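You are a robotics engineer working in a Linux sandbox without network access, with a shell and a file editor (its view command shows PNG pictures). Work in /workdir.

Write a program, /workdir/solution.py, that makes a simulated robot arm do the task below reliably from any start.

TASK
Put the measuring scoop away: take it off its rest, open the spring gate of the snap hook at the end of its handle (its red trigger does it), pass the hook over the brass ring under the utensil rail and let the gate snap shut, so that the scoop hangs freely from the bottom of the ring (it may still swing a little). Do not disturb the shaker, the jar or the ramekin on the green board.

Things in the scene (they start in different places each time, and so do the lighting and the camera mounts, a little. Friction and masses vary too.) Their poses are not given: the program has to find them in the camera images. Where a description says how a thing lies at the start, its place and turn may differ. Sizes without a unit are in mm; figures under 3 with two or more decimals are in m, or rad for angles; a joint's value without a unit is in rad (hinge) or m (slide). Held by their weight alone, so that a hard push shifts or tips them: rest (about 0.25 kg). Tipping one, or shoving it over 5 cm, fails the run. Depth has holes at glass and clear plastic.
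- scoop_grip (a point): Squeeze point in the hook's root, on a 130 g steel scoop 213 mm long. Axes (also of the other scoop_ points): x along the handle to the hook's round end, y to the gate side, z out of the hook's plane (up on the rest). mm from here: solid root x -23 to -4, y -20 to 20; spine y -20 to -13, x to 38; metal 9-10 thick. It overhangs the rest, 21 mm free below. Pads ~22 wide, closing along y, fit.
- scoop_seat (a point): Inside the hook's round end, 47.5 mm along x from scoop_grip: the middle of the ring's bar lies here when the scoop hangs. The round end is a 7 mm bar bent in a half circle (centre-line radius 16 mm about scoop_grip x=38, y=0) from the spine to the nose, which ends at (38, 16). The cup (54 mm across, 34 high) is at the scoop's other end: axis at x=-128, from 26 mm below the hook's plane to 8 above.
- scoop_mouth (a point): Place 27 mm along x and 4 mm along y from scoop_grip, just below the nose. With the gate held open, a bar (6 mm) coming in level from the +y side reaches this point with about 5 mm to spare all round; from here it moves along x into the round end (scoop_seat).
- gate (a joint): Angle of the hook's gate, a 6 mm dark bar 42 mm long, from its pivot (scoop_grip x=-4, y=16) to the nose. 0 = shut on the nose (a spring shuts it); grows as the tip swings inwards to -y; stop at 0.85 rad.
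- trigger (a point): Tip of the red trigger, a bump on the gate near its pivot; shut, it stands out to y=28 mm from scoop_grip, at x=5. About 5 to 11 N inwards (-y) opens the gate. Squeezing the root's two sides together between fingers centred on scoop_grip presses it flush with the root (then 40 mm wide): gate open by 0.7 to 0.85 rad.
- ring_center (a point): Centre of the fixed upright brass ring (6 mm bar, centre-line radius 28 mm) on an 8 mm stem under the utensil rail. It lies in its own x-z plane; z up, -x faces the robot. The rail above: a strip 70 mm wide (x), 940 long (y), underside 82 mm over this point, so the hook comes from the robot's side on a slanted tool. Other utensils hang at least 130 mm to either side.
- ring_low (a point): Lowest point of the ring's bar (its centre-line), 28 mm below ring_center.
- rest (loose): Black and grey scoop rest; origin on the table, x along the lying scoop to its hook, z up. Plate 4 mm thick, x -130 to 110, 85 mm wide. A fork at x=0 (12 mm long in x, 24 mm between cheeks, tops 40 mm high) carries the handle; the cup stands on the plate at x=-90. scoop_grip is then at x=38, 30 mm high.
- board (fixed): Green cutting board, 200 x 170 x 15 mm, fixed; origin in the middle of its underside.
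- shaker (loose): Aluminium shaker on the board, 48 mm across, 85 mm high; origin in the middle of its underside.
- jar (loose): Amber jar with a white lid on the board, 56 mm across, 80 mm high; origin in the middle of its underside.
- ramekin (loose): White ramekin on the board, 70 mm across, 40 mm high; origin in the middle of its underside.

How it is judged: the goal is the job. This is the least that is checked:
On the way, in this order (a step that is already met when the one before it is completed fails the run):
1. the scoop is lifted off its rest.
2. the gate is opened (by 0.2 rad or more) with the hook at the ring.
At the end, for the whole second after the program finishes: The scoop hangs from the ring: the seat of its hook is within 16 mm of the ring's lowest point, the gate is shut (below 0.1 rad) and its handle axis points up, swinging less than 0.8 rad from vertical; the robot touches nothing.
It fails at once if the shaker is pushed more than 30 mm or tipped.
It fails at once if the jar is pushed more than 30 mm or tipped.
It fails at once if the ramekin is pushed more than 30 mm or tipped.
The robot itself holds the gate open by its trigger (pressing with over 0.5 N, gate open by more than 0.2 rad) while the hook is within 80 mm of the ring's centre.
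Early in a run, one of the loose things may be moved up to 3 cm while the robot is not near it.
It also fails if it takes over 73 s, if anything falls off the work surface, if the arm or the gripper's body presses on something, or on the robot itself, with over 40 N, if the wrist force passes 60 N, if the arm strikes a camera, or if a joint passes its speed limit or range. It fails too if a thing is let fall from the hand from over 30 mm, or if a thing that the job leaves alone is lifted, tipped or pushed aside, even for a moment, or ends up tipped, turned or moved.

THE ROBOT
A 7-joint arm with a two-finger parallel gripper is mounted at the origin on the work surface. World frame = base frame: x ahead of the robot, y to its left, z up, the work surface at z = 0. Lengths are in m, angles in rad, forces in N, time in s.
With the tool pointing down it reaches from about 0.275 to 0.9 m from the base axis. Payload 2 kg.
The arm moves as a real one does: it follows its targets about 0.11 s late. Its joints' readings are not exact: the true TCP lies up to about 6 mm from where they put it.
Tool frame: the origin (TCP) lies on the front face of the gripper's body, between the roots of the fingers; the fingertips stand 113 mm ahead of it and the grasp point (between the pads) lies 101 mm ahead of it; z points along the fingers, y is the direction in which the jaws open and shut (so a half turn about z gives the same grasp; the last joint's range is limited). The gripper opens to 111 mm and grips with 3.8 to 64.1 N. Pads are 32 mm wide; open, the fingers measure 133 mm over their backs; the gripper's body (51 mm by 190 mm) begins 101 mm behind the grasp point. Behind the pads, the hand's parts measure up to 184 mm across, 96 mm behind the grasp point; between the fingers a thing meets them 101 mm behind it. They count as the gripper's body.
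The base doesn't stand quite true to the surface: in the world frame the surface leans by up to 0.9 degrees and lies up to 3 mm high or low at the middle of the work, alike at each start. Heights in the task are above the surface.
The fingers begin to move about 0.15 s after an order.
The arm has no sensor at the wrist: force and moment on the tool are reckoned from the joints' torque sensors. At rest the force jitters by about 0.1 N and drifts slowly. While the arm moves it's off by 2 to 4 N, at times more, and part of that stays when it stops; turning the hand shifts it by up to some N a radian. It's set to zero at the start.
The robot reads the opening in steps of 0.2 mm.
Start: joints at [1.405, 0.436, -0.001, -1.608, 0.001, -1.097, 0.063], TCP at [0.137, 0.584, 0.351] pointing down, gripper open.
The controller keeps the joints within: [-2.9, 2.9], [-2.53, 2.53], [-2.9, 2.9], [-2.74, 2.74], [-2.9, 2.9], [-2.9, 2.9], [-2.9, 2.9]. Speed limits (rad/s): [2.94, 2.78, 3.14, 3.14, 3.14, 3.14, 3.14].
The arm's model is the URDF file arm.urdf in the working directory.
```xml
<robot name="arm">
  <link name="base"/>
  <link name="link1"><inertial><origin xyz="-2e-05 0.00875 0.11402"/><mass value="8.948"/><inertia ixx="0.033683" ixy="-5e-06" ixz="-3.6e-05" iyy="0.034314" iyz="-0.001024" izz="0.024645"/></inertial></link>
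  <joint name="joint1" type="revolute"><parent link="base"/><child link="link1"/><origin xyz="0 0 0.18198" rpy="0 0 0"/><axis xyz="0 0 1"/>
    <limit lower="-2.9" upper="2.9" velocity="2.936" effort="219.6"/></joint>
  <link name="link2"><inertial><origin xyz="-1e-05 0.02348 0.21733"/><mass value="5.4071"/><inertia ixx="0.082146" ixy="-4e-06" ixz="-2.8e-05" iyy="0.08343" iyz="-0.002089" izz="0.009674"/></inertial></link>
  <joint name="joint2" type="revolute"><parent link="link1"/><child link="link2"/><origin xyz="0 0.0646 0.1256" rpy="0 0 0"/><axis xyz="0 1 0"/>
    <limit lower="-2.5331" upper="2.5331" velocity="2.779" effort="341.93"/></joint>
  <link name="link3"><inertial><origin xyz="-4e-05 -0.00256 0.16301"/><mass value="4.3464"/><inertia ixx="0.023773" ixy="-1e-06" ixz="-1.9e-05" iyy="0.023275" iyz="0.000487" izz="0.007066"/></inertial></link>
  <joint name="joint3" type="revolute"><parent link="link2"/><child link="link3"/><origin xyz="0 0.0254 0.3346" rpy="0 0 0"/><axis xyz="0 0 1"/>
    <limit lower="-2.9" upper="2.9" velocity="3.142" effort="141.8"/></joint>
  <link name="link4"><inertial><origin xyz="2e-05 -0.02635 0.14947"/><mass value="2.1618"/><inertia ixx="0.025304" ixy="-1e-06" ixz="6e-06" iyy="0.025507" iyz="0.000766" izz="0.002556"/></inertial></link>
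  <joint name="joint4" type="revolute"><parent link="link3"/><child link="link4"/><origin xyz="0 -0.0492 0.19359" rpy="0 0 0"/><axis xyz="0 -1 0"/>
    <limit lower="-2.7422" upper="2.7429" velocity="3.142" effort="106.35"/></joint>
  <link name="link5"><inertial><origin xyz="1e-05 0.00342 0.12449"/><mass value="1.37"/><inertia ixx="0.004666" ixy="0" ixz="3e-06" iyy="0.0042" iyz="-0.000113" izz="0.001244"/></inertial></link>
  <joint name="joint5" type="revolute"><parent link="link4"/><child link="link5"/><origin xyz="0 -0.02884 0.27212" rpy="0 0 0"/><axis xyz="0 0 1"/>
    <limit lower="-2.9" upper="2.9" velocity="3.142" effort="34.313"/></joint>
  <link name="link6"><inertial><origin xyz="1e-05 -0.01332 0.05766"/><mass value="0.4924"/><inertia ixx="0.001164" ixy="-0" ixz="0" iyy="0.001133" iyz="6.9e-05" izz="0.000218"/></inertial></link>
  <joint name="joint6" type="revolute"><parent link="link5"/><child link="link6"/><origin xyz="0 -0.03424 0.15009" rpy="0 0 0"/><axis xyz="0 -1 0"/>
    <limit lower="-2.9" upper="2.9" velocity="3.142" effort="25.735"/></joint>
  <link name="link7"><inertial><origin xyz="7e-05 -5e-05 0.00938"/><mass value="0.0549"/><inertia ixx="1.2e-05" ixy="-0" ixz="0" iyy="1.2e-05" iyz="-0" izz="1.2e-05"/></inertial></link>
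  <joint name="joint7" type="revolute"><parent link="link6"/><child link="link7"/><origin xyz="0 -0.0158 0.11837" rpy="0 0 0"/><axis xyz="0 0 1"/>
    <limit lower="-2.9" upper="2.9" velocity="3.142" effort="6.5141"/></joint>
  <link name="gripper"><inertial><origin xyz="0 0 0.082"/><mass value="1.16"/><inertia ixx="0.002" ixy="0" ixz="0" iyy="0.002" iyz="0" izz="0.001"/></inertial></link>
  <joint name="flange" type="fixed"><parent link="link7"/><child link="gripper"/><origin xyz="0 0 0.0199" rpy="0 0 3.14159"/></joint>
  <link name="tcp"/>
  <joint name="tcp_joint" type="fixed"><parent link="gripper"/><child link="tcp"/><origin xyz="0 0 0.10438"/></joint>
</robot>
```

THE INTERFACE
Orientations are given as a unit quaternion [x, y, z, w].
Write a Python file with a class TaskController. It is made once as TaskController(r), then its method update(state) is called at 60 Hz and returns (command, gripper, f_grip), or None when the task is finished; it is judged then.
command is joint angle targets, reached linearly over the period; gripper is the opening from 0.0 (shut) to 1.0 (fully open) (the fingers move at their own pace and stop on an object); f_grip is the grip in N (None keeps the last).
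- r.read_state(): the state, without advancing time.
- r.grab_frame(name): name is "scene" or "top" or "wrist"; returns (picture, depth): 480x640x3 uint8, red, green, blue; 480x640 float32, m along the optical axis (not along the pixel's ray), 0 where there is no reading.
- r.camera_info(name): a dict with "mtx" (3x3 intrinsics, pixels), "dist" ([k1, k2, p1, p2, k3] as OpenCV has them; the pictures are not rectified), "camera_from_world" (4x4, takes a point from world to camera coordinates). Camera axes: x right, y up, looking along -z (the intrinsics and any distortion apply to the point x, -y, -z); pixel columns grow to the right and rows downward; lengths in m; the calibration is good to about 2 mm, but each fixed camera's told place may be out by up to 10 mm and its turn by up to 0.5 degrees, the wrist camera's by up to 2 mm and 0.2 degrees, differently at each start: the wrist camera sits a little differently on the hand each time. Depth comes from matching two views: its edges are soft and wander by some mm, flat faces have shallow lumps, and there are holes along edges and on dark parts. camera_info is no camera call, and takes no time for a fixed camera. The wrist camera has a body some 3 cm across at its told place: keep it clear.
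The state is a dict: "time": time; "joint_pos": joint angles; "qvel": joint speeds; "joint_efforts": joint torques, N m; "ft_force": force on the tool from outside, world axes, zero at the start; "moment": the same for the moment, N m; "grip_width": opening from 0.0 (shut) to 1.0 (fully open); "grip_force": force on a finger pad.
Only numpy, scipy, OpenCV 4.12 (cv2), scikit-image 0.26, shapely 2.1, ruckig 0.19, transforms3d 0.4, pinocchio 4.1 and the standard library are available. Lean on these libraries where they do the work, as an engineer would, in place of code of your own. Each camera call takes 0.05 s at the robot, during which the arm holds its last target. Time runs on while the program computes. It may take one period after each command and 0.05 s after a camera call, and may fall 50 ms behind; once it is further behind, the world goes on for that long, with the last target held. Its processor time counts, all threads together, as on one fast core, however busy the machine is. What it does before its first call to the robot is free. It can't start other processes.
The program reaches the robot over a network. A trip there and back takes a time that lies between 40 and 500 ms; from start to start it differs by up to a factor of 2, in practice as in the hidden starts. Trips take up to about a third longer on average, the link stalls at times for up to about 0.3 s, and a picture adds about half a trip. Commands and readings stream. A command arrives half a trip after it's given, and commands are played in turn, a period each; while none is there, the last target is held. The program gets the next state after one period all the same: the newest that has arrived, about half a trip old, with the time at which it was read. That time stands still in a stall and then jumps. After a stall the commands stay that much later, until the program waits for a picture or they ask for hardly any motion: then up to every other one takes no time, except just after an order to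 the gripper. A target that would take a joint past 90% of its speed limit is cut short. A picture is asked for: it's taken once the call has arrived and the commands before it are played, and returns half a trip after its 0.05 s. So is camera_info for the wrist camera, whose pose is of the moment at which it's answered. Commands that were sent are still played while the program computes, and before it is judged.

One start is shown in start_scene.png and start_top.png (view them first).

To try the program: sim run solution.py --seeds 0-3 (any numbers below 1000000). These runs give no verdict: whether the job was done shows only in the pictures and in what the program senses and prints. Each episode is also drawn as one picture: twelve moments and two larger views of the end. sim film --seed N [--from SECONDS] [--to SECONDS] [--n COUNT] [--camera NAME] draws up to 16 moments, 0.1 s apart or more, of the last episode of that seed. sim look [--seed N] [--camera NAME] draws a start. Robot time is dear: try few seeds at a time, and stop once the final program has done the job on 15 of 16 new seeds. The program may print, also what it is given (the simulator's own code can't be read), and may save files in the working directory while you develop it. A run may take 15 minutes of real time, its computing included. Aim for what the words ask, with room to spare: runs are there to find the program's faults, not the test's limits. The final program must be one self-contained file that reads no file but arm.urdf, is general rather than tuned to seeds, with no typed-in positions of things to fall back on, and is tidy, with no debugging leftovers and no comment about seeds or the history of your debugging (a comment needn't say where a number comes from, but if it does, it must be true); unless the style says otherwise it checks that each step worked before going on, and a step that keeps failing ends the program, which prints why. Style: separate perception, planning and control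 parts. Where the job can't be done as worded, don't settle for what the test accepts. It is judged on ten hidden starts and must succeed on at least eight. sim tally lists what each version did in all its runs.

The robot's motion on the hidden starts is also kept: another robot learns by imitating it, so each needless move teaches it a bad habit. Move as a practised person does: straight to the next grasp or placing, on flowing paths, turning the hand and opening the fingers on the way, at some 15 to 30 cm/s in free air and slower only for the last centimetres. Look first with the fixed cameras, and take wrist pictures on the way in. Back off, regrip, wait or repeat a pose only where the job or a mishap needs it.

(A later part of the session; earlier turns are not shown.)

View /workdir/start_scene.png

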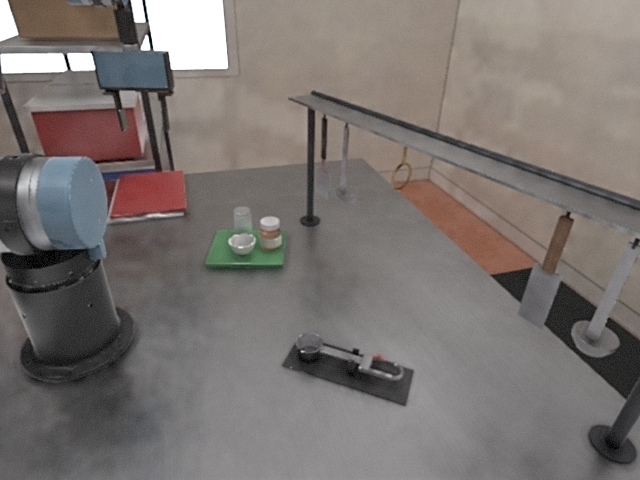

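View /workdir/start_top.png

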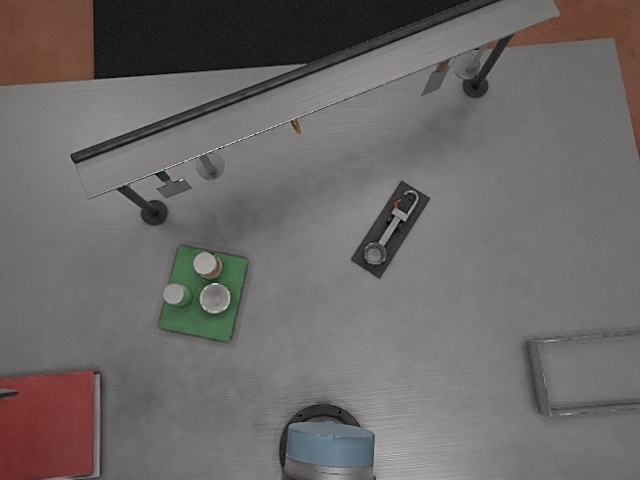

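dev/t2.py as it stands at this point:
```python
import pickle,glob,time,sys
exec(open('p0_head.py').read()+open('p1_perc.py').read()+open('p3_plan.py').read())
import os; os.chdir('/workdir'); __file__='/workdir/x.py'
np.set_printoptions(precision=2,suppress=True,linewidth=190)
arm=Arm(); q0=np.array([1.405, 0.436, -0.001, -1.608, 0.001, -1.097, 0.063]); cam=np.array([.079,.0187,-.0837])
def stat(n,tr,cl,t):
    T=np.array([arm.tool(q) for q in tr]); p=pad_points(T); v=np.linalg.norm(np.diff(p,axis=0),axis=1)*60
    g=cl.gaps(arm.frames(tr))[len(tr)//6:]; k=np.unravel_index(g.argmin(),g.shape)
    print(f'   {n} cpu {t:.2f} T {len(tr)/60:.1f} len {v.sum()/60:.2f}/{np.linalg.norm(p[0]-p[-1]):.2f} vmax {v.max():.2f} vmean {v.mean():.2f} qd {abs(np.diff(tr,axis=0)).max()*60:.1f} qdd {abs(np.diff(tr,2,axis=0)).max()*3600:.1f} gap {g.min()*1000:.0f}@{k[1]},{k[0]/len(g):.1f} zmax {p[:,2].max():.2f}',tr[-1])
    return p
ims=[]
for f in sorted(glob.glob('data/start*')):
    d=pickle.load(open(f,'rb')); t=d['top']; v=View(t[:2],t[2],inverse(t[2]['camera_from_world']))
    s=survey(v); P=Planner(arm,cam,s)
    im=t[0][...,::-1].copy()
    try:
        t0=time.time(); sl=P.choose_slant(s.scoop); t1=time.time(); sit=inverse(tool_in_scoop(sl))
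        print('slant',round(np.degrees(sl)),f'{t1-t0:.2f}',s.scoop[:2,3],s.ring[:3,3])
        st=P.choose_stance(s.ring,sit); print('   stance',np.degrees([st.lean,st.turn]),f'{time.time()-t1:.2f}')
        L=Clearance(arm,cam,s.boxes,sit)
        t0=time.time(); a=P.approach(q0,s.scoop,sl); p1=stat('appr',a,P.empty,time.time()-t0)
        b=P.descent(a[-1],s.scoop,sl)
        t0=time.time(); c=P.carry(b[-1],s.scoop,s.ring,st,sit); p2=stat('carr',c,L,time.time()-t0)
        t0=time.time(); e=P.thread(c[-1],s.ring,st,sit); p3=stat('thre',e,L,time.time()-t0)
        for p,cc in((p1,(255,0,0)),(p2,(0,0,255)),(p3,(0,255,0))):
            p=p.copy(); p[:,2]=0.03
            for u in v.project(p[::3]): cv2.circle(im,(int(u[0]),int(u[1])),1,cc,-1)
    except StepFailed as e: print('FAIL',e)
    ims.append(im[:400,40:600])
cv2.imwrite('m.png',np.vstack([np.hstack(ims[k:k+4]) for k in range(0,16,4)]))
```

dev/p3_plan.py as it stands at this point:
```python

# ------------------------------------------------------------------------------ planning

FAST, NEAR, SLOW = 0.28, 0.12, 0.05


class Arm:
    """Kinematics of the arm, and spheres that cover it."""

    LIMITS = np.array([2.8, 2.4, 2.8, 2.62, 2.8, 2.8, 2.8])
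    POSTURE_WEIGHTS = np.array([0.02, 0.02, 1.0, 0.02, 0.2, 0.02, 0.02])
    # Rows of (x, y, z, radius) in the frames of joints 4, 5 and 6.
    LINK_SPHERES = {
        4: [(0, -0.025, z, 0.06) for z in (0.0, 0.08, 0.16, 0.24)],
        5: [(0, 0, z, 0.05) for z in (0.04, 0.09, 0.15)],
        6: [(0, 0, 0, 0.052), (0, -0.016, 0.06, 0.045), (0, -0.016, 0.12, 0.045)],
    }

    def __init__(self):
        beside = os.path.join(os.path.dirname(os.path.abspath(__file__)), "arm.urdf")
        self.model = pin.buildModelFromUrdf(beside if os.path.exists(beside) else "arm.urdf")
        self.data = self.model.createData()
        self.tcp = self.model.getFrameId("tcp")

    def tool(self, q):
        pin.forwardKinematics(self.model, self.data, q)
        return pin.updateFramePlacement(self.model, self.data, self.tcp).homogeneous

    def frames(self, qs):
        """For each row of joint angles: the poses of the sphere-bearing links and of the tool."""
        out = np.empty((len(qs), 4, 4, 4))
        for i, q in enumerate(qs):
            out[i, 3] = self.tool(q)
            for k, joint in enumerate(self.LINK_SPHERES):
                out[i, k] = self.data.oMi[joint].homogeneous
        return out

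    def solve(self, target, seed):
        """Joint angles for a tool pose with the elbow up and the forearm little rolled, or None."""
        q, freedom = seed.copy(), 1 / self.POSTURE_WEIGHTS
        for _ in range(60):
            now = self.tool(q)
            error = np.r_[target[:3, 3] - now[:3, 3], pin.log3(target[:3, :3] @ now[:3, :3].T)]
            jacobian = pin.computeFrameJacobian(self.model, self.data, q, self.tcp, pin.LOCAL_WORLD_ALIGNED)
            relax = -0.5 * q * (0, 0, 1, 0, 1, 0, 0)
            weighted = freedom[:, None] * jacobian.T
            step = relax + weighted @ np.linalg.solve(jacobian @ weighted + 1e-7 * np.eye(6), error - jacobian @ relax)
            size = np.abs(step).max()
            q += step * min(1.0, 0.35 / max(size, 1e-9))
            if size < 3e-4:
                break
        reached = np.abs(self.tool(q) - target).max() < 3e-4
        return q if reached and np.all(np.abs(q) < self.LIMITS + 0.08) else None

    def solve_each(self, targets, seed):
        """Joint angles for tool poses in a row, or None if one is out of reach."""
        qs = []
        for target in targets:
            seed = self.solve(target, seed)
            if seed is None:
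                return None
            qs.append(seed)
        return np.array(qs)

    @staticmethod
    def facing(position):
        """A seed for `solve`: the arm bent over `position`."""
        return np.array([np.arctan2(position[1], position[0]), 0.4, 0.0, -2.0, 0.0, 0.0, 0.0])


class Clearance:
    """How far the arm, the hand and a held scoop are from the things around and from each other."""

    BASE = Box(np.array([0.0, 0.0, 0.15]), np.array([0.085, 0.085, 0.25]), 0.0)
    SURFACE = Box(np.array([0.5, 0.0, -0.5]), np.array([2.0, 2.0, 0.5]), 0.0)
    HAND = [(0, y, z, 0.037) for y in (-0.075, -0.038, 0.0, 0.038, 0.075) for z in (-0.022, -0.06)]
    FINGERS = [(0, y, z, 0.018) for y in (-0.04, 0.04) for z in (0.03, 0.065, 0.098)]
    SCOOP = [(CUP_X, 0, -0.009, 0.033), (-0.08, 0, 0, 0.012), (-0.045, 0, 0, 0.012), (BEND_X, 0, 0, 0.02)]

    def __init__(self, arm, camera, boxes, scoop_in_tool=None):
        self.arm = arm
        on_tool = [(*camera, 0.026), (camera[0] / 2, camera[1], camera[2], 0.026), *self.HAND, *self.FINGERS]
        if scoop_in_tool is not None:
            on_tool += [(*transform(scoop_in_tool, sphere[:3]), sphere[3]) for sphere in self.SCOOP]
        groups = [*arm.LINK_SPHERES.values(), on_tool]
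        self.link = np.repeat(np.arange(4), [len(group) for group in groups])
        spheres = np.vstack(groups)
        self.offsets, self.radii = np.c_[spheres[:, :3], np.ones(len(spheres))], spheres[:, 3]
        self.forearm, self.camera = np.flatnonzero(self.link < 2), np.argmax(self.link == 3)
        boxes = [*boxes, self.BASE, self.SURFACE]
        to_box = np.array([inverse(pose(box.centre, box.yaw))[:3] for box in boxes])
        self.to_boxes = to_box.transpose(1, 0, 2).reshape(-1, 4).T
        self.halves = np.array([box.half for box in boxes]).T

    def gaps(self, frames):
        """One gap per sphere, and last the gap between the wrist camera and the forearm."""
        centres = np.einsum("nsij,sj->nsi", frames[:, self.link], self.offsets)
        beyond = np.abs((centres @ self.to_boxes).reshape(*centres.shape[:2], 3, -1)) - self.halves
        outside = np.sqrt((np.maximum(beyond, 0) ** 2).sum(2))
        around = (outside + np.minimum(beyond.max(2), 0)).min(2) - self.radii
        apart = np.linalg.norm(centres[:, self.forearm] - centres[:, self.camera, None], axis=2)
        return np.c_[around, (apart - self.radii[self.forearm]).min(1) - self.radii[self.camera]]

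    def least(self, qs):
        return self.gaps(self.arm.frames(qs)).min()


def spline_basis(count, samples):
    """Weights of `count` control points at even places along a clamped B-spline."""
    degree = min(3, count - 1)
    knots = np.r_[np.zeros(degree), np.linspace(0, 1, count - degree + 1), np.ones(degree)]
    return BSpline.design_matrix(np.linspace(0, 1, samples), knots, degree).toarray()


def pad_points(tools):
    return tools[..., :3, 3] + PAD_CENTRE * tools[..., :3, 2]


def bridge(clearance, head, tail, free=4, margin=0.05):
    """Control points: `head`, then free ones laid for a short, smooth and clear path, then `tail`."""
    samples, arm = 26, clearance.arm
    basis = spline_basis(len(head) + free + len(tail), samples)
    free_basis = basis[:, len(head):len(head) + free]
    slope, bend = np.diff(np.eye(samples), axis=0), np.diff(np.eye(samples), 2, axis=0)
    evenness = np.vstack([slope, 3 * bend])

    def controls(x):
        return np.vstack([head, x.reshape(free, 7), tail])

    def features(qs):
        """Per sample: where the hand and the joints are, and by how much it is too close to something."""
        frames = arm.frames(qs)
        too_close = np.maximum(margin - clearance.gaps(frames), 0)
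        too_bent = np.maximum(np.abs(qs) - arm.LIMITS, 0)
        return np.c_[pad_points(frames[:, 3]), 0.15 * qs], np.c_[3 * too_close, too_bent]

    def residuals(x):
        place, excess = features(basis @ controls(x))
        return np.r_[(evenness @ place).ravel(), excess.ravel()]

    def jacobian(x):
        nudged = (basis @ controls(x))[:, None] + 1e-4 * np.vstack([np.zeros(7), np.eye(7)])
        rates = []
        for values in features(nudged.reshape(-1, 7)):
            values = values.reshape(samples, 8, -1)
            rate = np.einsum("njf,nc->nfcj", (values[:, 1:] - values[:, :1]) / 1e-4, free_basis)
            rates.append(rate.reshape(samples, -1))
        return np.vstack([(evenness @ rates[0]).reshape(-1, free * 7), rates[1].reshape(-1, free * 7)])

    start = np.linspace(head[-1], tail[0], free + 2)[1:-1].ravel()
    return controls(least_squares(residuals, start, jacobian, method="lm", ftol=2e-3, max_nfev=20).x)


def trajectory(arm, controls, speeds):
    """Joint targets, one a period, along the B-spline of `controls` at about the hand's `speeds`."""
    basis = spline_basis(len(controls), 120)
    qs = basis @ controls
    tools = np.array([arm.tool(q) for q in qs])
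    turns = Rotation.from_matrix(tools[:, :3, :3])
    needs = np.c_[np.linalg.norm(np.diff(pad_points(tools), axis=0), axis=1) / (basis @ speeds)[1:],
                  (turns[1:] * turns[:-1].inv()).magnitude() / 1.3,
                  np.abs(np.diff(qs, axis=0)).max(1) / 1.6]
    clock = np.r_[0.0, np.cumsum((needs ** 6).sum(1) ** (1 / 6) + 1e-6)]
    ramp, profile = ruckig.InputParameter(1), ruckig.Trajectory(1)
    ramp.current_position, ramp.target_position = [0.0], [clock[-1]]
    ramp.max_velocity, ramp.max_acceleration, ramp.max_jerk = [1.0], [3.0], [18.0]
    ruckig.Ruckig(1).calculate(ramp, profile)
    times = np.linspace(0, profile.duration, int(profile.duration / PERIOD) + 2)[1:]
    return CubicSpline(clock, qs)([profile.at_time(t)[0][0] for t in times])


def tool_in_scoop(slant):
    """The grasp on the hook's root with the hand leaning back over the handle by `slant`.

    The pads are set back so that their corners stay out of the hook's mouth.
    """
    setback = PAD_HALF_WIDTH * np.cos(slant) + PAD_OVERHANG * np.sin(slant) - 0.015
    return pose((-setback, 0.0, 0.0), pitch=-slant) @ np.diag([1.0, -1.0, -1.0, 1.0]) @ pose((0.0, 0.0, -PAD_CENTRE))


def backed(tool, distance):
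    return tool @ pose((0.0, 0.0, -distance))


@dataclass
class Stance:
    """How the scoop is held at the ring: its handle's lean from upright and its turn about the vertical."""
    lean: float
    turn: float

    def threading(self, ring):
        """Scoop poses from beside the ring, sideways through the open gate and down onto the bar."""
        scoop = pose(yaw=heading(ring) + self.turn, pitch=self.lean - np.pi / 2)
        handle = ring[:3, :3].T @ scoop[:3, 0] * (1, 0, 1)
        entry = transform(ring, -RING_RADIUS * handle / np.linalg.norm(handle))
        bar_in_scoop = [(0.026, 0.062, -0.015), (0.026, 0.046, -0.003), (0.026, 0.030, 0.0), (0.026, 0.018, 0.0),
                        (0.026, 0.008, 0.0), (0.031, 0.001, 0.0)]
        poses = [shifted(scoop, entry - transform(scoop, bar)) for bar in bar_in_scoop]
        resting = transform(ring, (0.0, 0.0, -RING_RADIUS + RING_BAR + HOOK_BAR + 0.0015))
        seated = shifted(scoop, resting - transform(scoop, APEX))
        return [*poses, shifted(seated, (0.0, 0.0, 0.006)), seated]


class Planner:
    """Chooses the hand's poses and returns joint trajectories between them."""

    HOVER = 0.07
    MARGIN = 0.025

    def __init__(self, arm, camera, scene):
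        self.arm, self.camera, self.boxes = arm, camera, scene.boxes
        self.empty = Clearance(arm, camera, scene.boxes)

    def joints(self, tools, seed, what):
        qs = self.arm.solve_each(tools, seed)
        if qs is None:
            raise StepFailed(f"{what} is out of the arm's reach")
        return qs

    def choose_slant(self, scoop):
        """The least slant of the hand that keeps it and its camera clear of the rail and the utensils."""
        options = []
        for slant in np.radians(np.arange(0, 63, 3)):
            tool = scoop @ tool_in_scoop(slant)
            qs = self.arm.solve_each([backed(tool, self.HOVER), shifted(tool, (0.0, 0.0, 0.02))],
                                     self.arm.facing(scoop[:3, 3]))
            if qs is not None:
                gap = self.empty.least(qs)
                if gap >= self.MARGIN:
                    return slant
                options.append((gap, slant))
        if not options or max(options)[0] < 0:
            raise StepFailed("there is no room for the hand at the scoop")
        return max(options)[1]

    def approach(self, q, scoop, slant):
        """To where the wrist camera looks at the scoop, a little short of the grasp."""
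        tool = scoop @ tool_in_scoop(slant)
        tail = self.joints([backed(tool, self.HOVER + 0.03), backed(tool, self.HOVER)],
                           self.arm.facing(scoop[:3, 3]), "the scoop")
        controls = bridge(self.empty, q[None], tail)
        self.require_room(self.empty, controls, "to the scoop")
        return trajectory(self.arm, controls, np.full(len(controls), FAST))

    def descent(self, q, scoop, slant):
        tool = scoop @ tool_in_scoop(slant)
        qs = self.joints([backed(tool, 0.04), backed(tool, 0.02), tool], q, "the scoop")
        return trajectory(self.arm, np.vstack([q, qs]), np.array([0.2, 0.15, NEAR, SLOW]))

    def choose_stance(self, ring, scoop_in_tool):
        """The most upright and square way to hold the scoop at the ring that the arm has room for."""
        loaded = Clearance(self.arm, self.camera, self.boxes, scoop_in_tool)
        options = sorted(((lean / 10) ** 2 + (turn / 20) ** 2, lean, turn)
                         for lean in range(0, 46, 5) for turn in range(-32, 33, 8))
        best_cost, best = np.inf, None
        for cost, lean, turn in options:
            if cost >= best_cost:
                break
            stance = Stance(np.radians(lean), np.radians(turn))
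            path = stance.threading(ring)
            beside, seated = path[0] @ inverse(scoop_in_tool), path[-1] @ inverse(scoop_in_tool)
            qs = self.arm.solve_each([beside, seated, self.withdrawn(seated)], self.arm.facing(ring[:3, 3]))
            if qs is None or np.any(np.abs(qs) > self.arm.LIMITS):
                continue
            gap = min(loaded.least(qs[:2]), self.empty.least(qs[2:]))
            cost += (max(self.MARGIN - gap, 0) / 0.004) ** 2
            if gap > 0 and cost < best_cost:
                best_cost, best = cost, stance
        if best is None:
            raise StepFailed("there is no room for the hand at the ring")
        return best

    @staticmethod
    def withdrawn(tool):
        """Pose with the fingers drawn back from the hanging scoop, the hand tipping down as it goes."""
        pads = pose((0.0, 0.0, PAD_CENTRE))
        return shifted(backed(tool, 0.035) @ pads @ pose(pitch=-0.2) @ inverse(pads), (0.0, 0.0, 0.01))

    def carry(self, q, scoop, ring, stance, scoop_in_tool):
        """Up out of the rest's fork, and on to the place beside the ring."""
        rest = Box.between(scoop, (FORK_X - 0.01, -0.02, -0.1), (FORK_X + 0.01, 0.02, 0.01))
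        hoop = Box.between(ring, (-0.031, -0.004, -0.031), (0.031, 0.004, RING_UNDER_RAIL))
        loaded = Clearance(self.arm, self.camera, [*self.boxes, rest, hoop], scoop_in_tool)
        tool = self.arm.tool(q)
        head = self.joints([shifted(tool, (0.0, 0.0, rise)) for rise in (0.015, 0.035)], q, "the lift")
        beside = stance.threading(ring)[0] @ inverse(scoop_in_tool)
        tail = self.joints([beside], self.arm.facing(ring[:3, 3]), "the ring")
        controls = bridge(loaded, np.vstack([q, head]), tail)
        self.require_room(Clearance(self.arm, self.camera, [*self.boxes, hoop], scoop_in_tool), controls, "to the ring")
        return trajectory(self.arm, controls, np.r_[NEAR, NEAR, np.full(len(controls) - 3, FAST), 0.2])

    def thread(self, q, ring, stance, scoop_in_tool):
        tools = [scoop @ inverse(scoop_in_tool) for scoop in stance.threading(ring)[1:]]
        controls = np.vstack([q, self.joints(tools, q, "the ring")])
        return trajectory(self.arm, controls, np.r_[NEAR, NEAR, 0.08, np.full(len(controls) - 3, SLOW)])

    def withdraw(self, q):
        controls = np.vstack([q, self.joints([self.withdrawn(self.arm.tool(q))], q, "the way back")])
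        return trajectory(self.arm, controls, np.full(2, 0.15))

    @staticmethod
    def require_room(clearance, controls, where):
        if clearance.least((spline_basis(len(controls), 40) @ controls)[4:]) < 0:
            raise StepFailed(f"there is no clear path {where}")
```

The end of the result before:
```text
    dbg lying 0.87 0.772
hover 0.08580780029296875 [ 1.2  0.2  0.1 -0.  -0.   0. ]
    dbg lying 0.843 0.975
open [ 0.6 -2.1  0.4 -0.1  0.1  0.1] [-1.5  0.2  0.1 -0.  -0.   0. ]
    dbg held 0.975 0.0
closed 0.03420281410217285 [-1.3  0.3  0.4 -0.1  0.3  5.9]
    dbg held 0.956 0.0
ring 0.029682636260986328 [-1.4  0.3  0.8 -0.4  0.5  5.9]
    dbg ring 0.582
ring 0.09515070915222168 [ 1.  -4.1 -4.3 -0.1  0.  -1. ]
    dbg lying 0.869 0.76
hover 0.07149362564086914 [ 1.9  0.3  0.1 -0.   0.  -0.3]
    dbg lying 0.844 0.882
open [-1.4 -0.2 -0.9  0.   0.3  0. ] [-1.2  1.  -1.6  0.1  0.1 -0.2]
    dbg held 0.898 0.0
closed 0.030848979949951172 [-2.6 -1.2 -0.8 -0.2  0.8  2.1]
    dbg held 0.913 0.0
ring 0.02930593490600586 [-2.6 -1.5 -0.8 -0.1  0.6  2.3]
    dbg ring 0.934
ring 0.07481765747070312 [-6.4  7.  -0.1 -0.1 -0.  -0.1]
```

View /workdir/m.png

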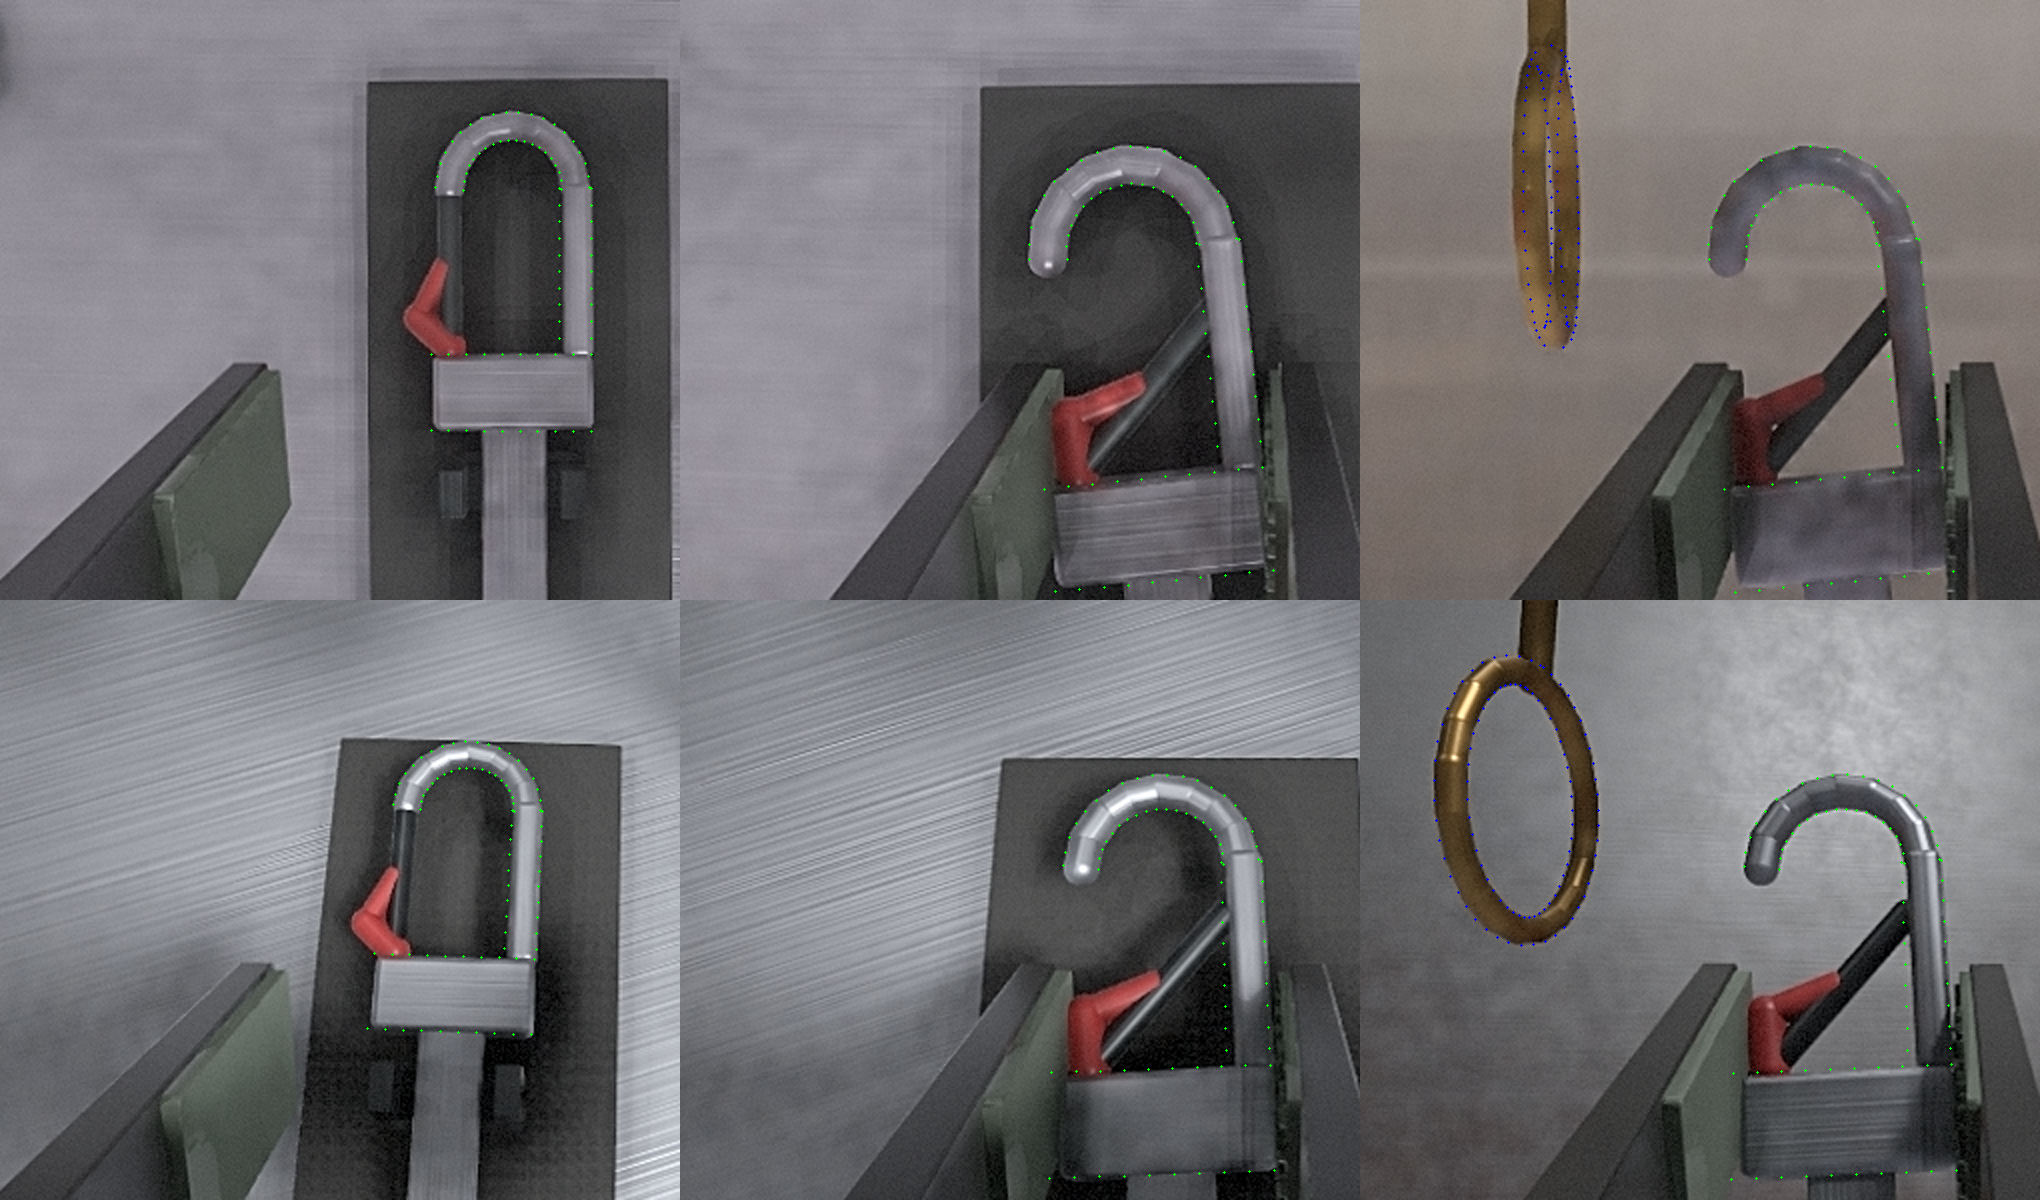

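```bash
cd /workdir/dev; python3 - <<'E'
s=open('p3_plan.py').read()
a=s.index("        4: [(0, -0.025"); b=s.index("    }\n\n    def __init__")
s=s[:a]+'''        4: [(0, -0.02, 0, 0.065), (0, 0.07, 0, 0.07), *((0, -0.027, z, 0.043) for z in (0.1, 0.16, 0.22, 0.28))],
        5: [(0, 0.005, 0.075, 0.033), (0, -0.03, 0.15, 0.043), (0, 0.005, 0.15, 0.04), (0, 0.04, 0.15, 0.043)],
        6: [(0, -0.016, 0.06, 0.028), (0, -0.016, 0.11, 0.028)],
'''+s[b:]
s=s.replace("for y in (-0.075, -0.038, 0.0, 0.038, 0.075) for z in (-0.022, -0.06)]","for y in (-0.075, -0.038, 0.0, 0.038, 0.075) for z in (-0.024, -0.08)]").replace("(0, y, z, 0.037)","(0, y, z, 0.035)")
s=s.replace("(*camera, 0.026), (camera[0] / 2, camera[1], camera[2], 0.026), ","(*camera, 0.024), ")
s=s.replace('''    SURFACE = Box(np.array([0.5, 0.0, -0.5])''','''    # Set low, as the surface's place is known better than the margins allow for.
    SURFACE = Box(np.array([0.5, 0.0, -0.508])''')
s=s.replace("free=4, margin=0.05","free=4, margin=0.035").replace("0.15 * qs","0.07 * qs").replace("3 * bend","2 * bend").replace("[3 * too_close","[2 * too_close")
s=s.replace("np.sin(slant) - 0.015","np.sin(slant) - 0.013").replace("MARGIN = 0.025","MARGIN = 0.02")
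s=s.replace("(FORK_X + 0.01, 0.02, 0.01))","(FORK_X + 0.01, 0.02, 0.0))")
open('p3_plan.py','w').write(s)
s=open('t2.py').read().replace("View(t[:2],t[2],","View(t[:2],Lens(t[2]),")
open('t2.py','w').write(s)
E
OMP_NUM_THREADS=1 python3 t2.py | grep -v thre
```

View /workdir/m.png

```text
slant 0 0.00 [ 0.47 -0.21] [0.74 0.02 0.29]
   stance [0. 0.] 0.00
   appr cpu 0.03 T 3.6 len 0.88/0.87 vmax 0.28 vmean 0.24 qd 0.7 qdd 2.4 gap 94@28,1.0 zmax 0.25 [-0.34  0.49 -0.   -1.97 -0.   -0.69 -0.31]
   carr cpu 0.05 T 2.6 len 0.40/0.36 vmax 0.27 vmean 0.15 qd 1.6 qdd 6.0 gap 25@29,0.0 zmax 0.24 [-0.05  0.85 -0.   -2.34 -0.09  1.61 -0.  ]
slant 0 0.00 [0.48 0.17] [0.66 0.06 0.29]
   stance [0. 0.] 0.00
   appr cpu 0.03 T 2.5 len 0.56/0.55 vmax 0.28 vmean 0.22 qd 0.6 qdd 2.5 gap 34@12,0.7 zmax 0.25 [ 0.42  0.48  0.   -1.98  0.02 -0.69  0.24]
   carr cpu 0.07 T 2.7 len 0.37/0.33 vmax 0.28 vmean 0.14 qd 1.6 qdd 17.0 gap 31@12,0.2 zmax 0.23 [-0.25  0.85 -0.02 -2.43 -0.6   1.69 -0.07]
slant 0 0.00 [ 0.5  -0.16] [0.7  0.04 0.29]
   stance [0. 0.] 0.00
   appr cpu 0.03 T 3.5 len 0.85/0.84 vmax 0.28 vmean 0.24 qd 0.7 qdd 2.3 gap 40@12,1.0 zmax 0.25 [-0.23  0.51 -0.   -1.94 -0.01 -0.71 -0.37]
   carr cpu 0.07 T 2.5 len 0.33/0.30 vmax 0.27 vmean 0.13 qd 1.6 qdd 6.4 gap 24@29,0.0 zmax 0.23 [ 0.21  0.86  0.01 -2.39  0.38  1.68  0.03]
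slant 0 0.00 [ 0.49 -0.18] [0.66 0.06 0.29]
   stance [0. 0.] 0.00
   appr cpu 0.05 T 3.6 len 0.86/0.85 vmax 0.28 vmean 0.24 qd 0.7 qdd 2.4 gap 25@12,1.0 zmax 0.25 [-0.28  0.5  -0.   -1.96 -0.   -0.7  -0.3 ]
   carr cpu 0.08 T 2.5 len 0.34/0.31 vmax 0.26 vmean 0.14 qd 1.6 qdd 4.9 gap 23@29,0.0 zmax 0.24 [ 0.38  0.86  0.02 -2.41  0.67  1.68  0.07]
slant 12 0.00 [0.48 0.29] [0.62 0.02 0.29]
   stance [ 0. -8.] 0.00
   appr cpu 0.02 T 2.2 len 0.47/0.46 vmax 0.28 vmean 0.21 qd 0.5 qdd 2.3 gap 43@12,1.0 zmax 0.25 [ 0.75  0.48 -0.05 -2.07 -0.23 -0.46  0.9 ]
   carr cpu 0.06 T 2.9 len 0.45/0.41 vmax 0.27 vmean 0.16 qd 1.6 qdd 4.6 gap 31@29,0.0 zmax 0.23 [-0.02  1.14 -0.01 -2.52 -0.05  2.3  -0.02]
slant 6 0.00 [ 0.52 -0.28] [ 0.62 -0.03  0.29]
   stance [  0. -16.] 0.01
   appr cpu 0.05 T 3.9 len 0.95/0.95 vmax 0.28 vmean 0.24 qd 0.6 qdd 2.1 gap 40@12,0.8 zmax 0.25 [-0.41  0.54 -0.01 -1.89 -0.03 -0.62  0.16]
   carr cpu 0.07 T 2.7 len 0.32/0.29 vmax 0.27 vmean 0.12 qd 1.6 qdd 5.8 gap 28@29,0.0 zmax 0.24 [ 0.02  1.05  0.02 -2.57  0.24  2.14  0.09]
slant 0 0.00 [0.44 0.12] [0.66 0.19 0.29]
   stance [0. 0.] 0.00
   appr cpu 0.02 T 2.6 len 0.59/0.58 vmax 0.28 vmean 0.22 qd 0.6 qdd 2.7 gap 94@25,1.0 zmax 0.25 [ 0.34  0.42  0.   -2.11  0.   -0.62  0.49]
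   carr cpu 0.07 T 2.5 len 0.33/0.29 vmax 0.27 vmean 0.13 qd 1.6 qdd 6.5 gap 22@29,0.0 zmax 0.23 [ 0.35  0.87  0.01 -2.45  0.2   1.75  0.03]
slant 9 0.00 [ 0.54 -0.24] [0.55 0.09 0.29]
   stance [ 0. 24.] 0.01
   appr cpu 0.08 T 3.9 len 0.94/0.93 vmax 0.28 vmean 0.24 qd 1.2 qdd 2.7 gap 24@12,0.4 zmax 0.25 [-0.48  0.55  0.03 -1.83  0.18 -0.7  -1.26]
   carr cpu 0.05 T 2.8 len 0.38/0.35 vmax 0.26 vmean 0.13 qd 1.6 qdd 3.4 gap 34@12,0.1 zmax 0.23 [-0.51  0.99 -0.05 -2.35 -1.38  1.81 -0.19]
slant 51 0.01 [ 0.55 -0.32] [ 0.58 -0.05  0.29]
   stance [30. 32.] 0.06
   appr cpu 0.04 T 4.0 len 0.97/0.96 vmax 0.28 vmean 0.24 qd 0.8 qdd 2.9 gap 31@25,0.9 zmax 0.25 [-0.48  0.69  0.   -2.51 -0.03  0.95 -0.02]
   carr cpu 0.09 T 2.6 len 0.39/0.29 vmax 0.21 vmean 0.15 qd 1.5 qdd 6.0 gap 16@21,1.0 zmax 0.25 [-0.67  1.14 -0.08 -2.37 -1.32  2.13 -0.36]
FAIL there is no room for the hand at the scoop
slant 30 0.01 [0.57 0.35] [ 0.58 -0.06  0.29]
   stance [ 10. -24.] 0.04
   appr cpu 0.02 T 2.4 len 0.48/0.48 vmax 0.28 vmean 0.21 qd 1.3 qdd 13.0 gap 47@28,1.0 zmax 0.25 [ 1.2   0.73 -0.49 -2.   -0.47 -0.16  1.36]
   carr cpu 0.07 T 3.5 len 0.55/0.50 vmax 0.24 vmean 0.16 qd 1.4 qdd 7.3 gap 17@0,1.0 zmax 0.24 [ 0.14  1.28  0.13 -2.45  0.94  2.42  0.4 ]
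slant 30 0.01 [ 0.58 -0.34] [ 0.72 -0.09  0.29]
   stance [5. 8.] 0.01
   appr cpu 0.03 T 4.2 len 1.02/1.01 vmax 0.28 vmean 0.25 qd 0.7 qdd 4.5 gap 45@28,1.0 zmax 0.25 [-0.72  0.49  0.23 -2.16  0.    0.   -0.24]
   carr cpu 0.09 T 2.8 len 0.37/0.30 vmax 0.25 vmean 0.13 qd 1.6 qdd 13.1 gap 25@32,0.1 zmax 0.23 [-0.11  1.2   0.03 -2.18  0.15  2.25  0.01]
slant 42 0.01 [ 0.51 -0.32] [ 0.6  -0.04  0.29]
   stance [25. -8.] 0.05
   appr cpu 0.08 T 4.1 len 1.00/1.00 vmax 0.28 vmean 0.24 qd 1.1 qdd 4.8 gap 44@9,0.5 zmax 0.25 [-1.    0.67 -0.12 -2.15 -1.83  0.83  0.46]
   carr cpu 0.09 T 2.7 len 0.38/0.32 vmax 0.28 vmean 0.14 qd 1.6 qdd 6.1 gap 22@28,0.0 zmax 0.24 [ 0.05  1.24  0.11 -2.54  0.56  2.48  0.24]
FAIL there is no room for the hand at the scoop
slant 9 0.00 [ 0.54 -0.26] [ 0.63 -0.11  0.29]
   stance [0. 0.] 0.00
   appr cpu 0.07 T 3.9 len 0.95/0.94 vmax 0.28 vmean 0.24 qd 0.6 qdd 2.2 gap 32@12,1.0 zmax 0.25 [-0.44  0.53  0.02 -1.89  0.09 -0.59 -0.52]
   carr cpu 0.08 T 2.6 len 0.26/0.23 vmax 0.26 vmean 0.10 qd 1.6 qdd 4.1 gap 26@29,0.0 zmax 0.23 [-0.43  1.03 -0.05 -2.47 -0.52  2.07 -0.14]
slant 0 0.00 [0.55 0.36] [ 0.67 -0.11  0.29]
   stance [0. 0.] 0.00
   appr cpu 0.02 T 2.4 len 0.50/0.49 vmax 0.28 vmean 0.21 qd 0.5 qdd 2.3 gap 94@25,1.0 zmax 0.25 [ 0.63  0.68  0.   -1.6   0.01 -0.87  0.99]
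   carr cpu 0.06 T 3.0 len 0.59/0.55 vmax 0.27 vmean 0.19 qd 1.5 qdd 3.9 gap 37@29,0.0 zmax 0.24 [ 0.19  0.84  0.02 -2.32  0.85  1.6   0.  ]
```

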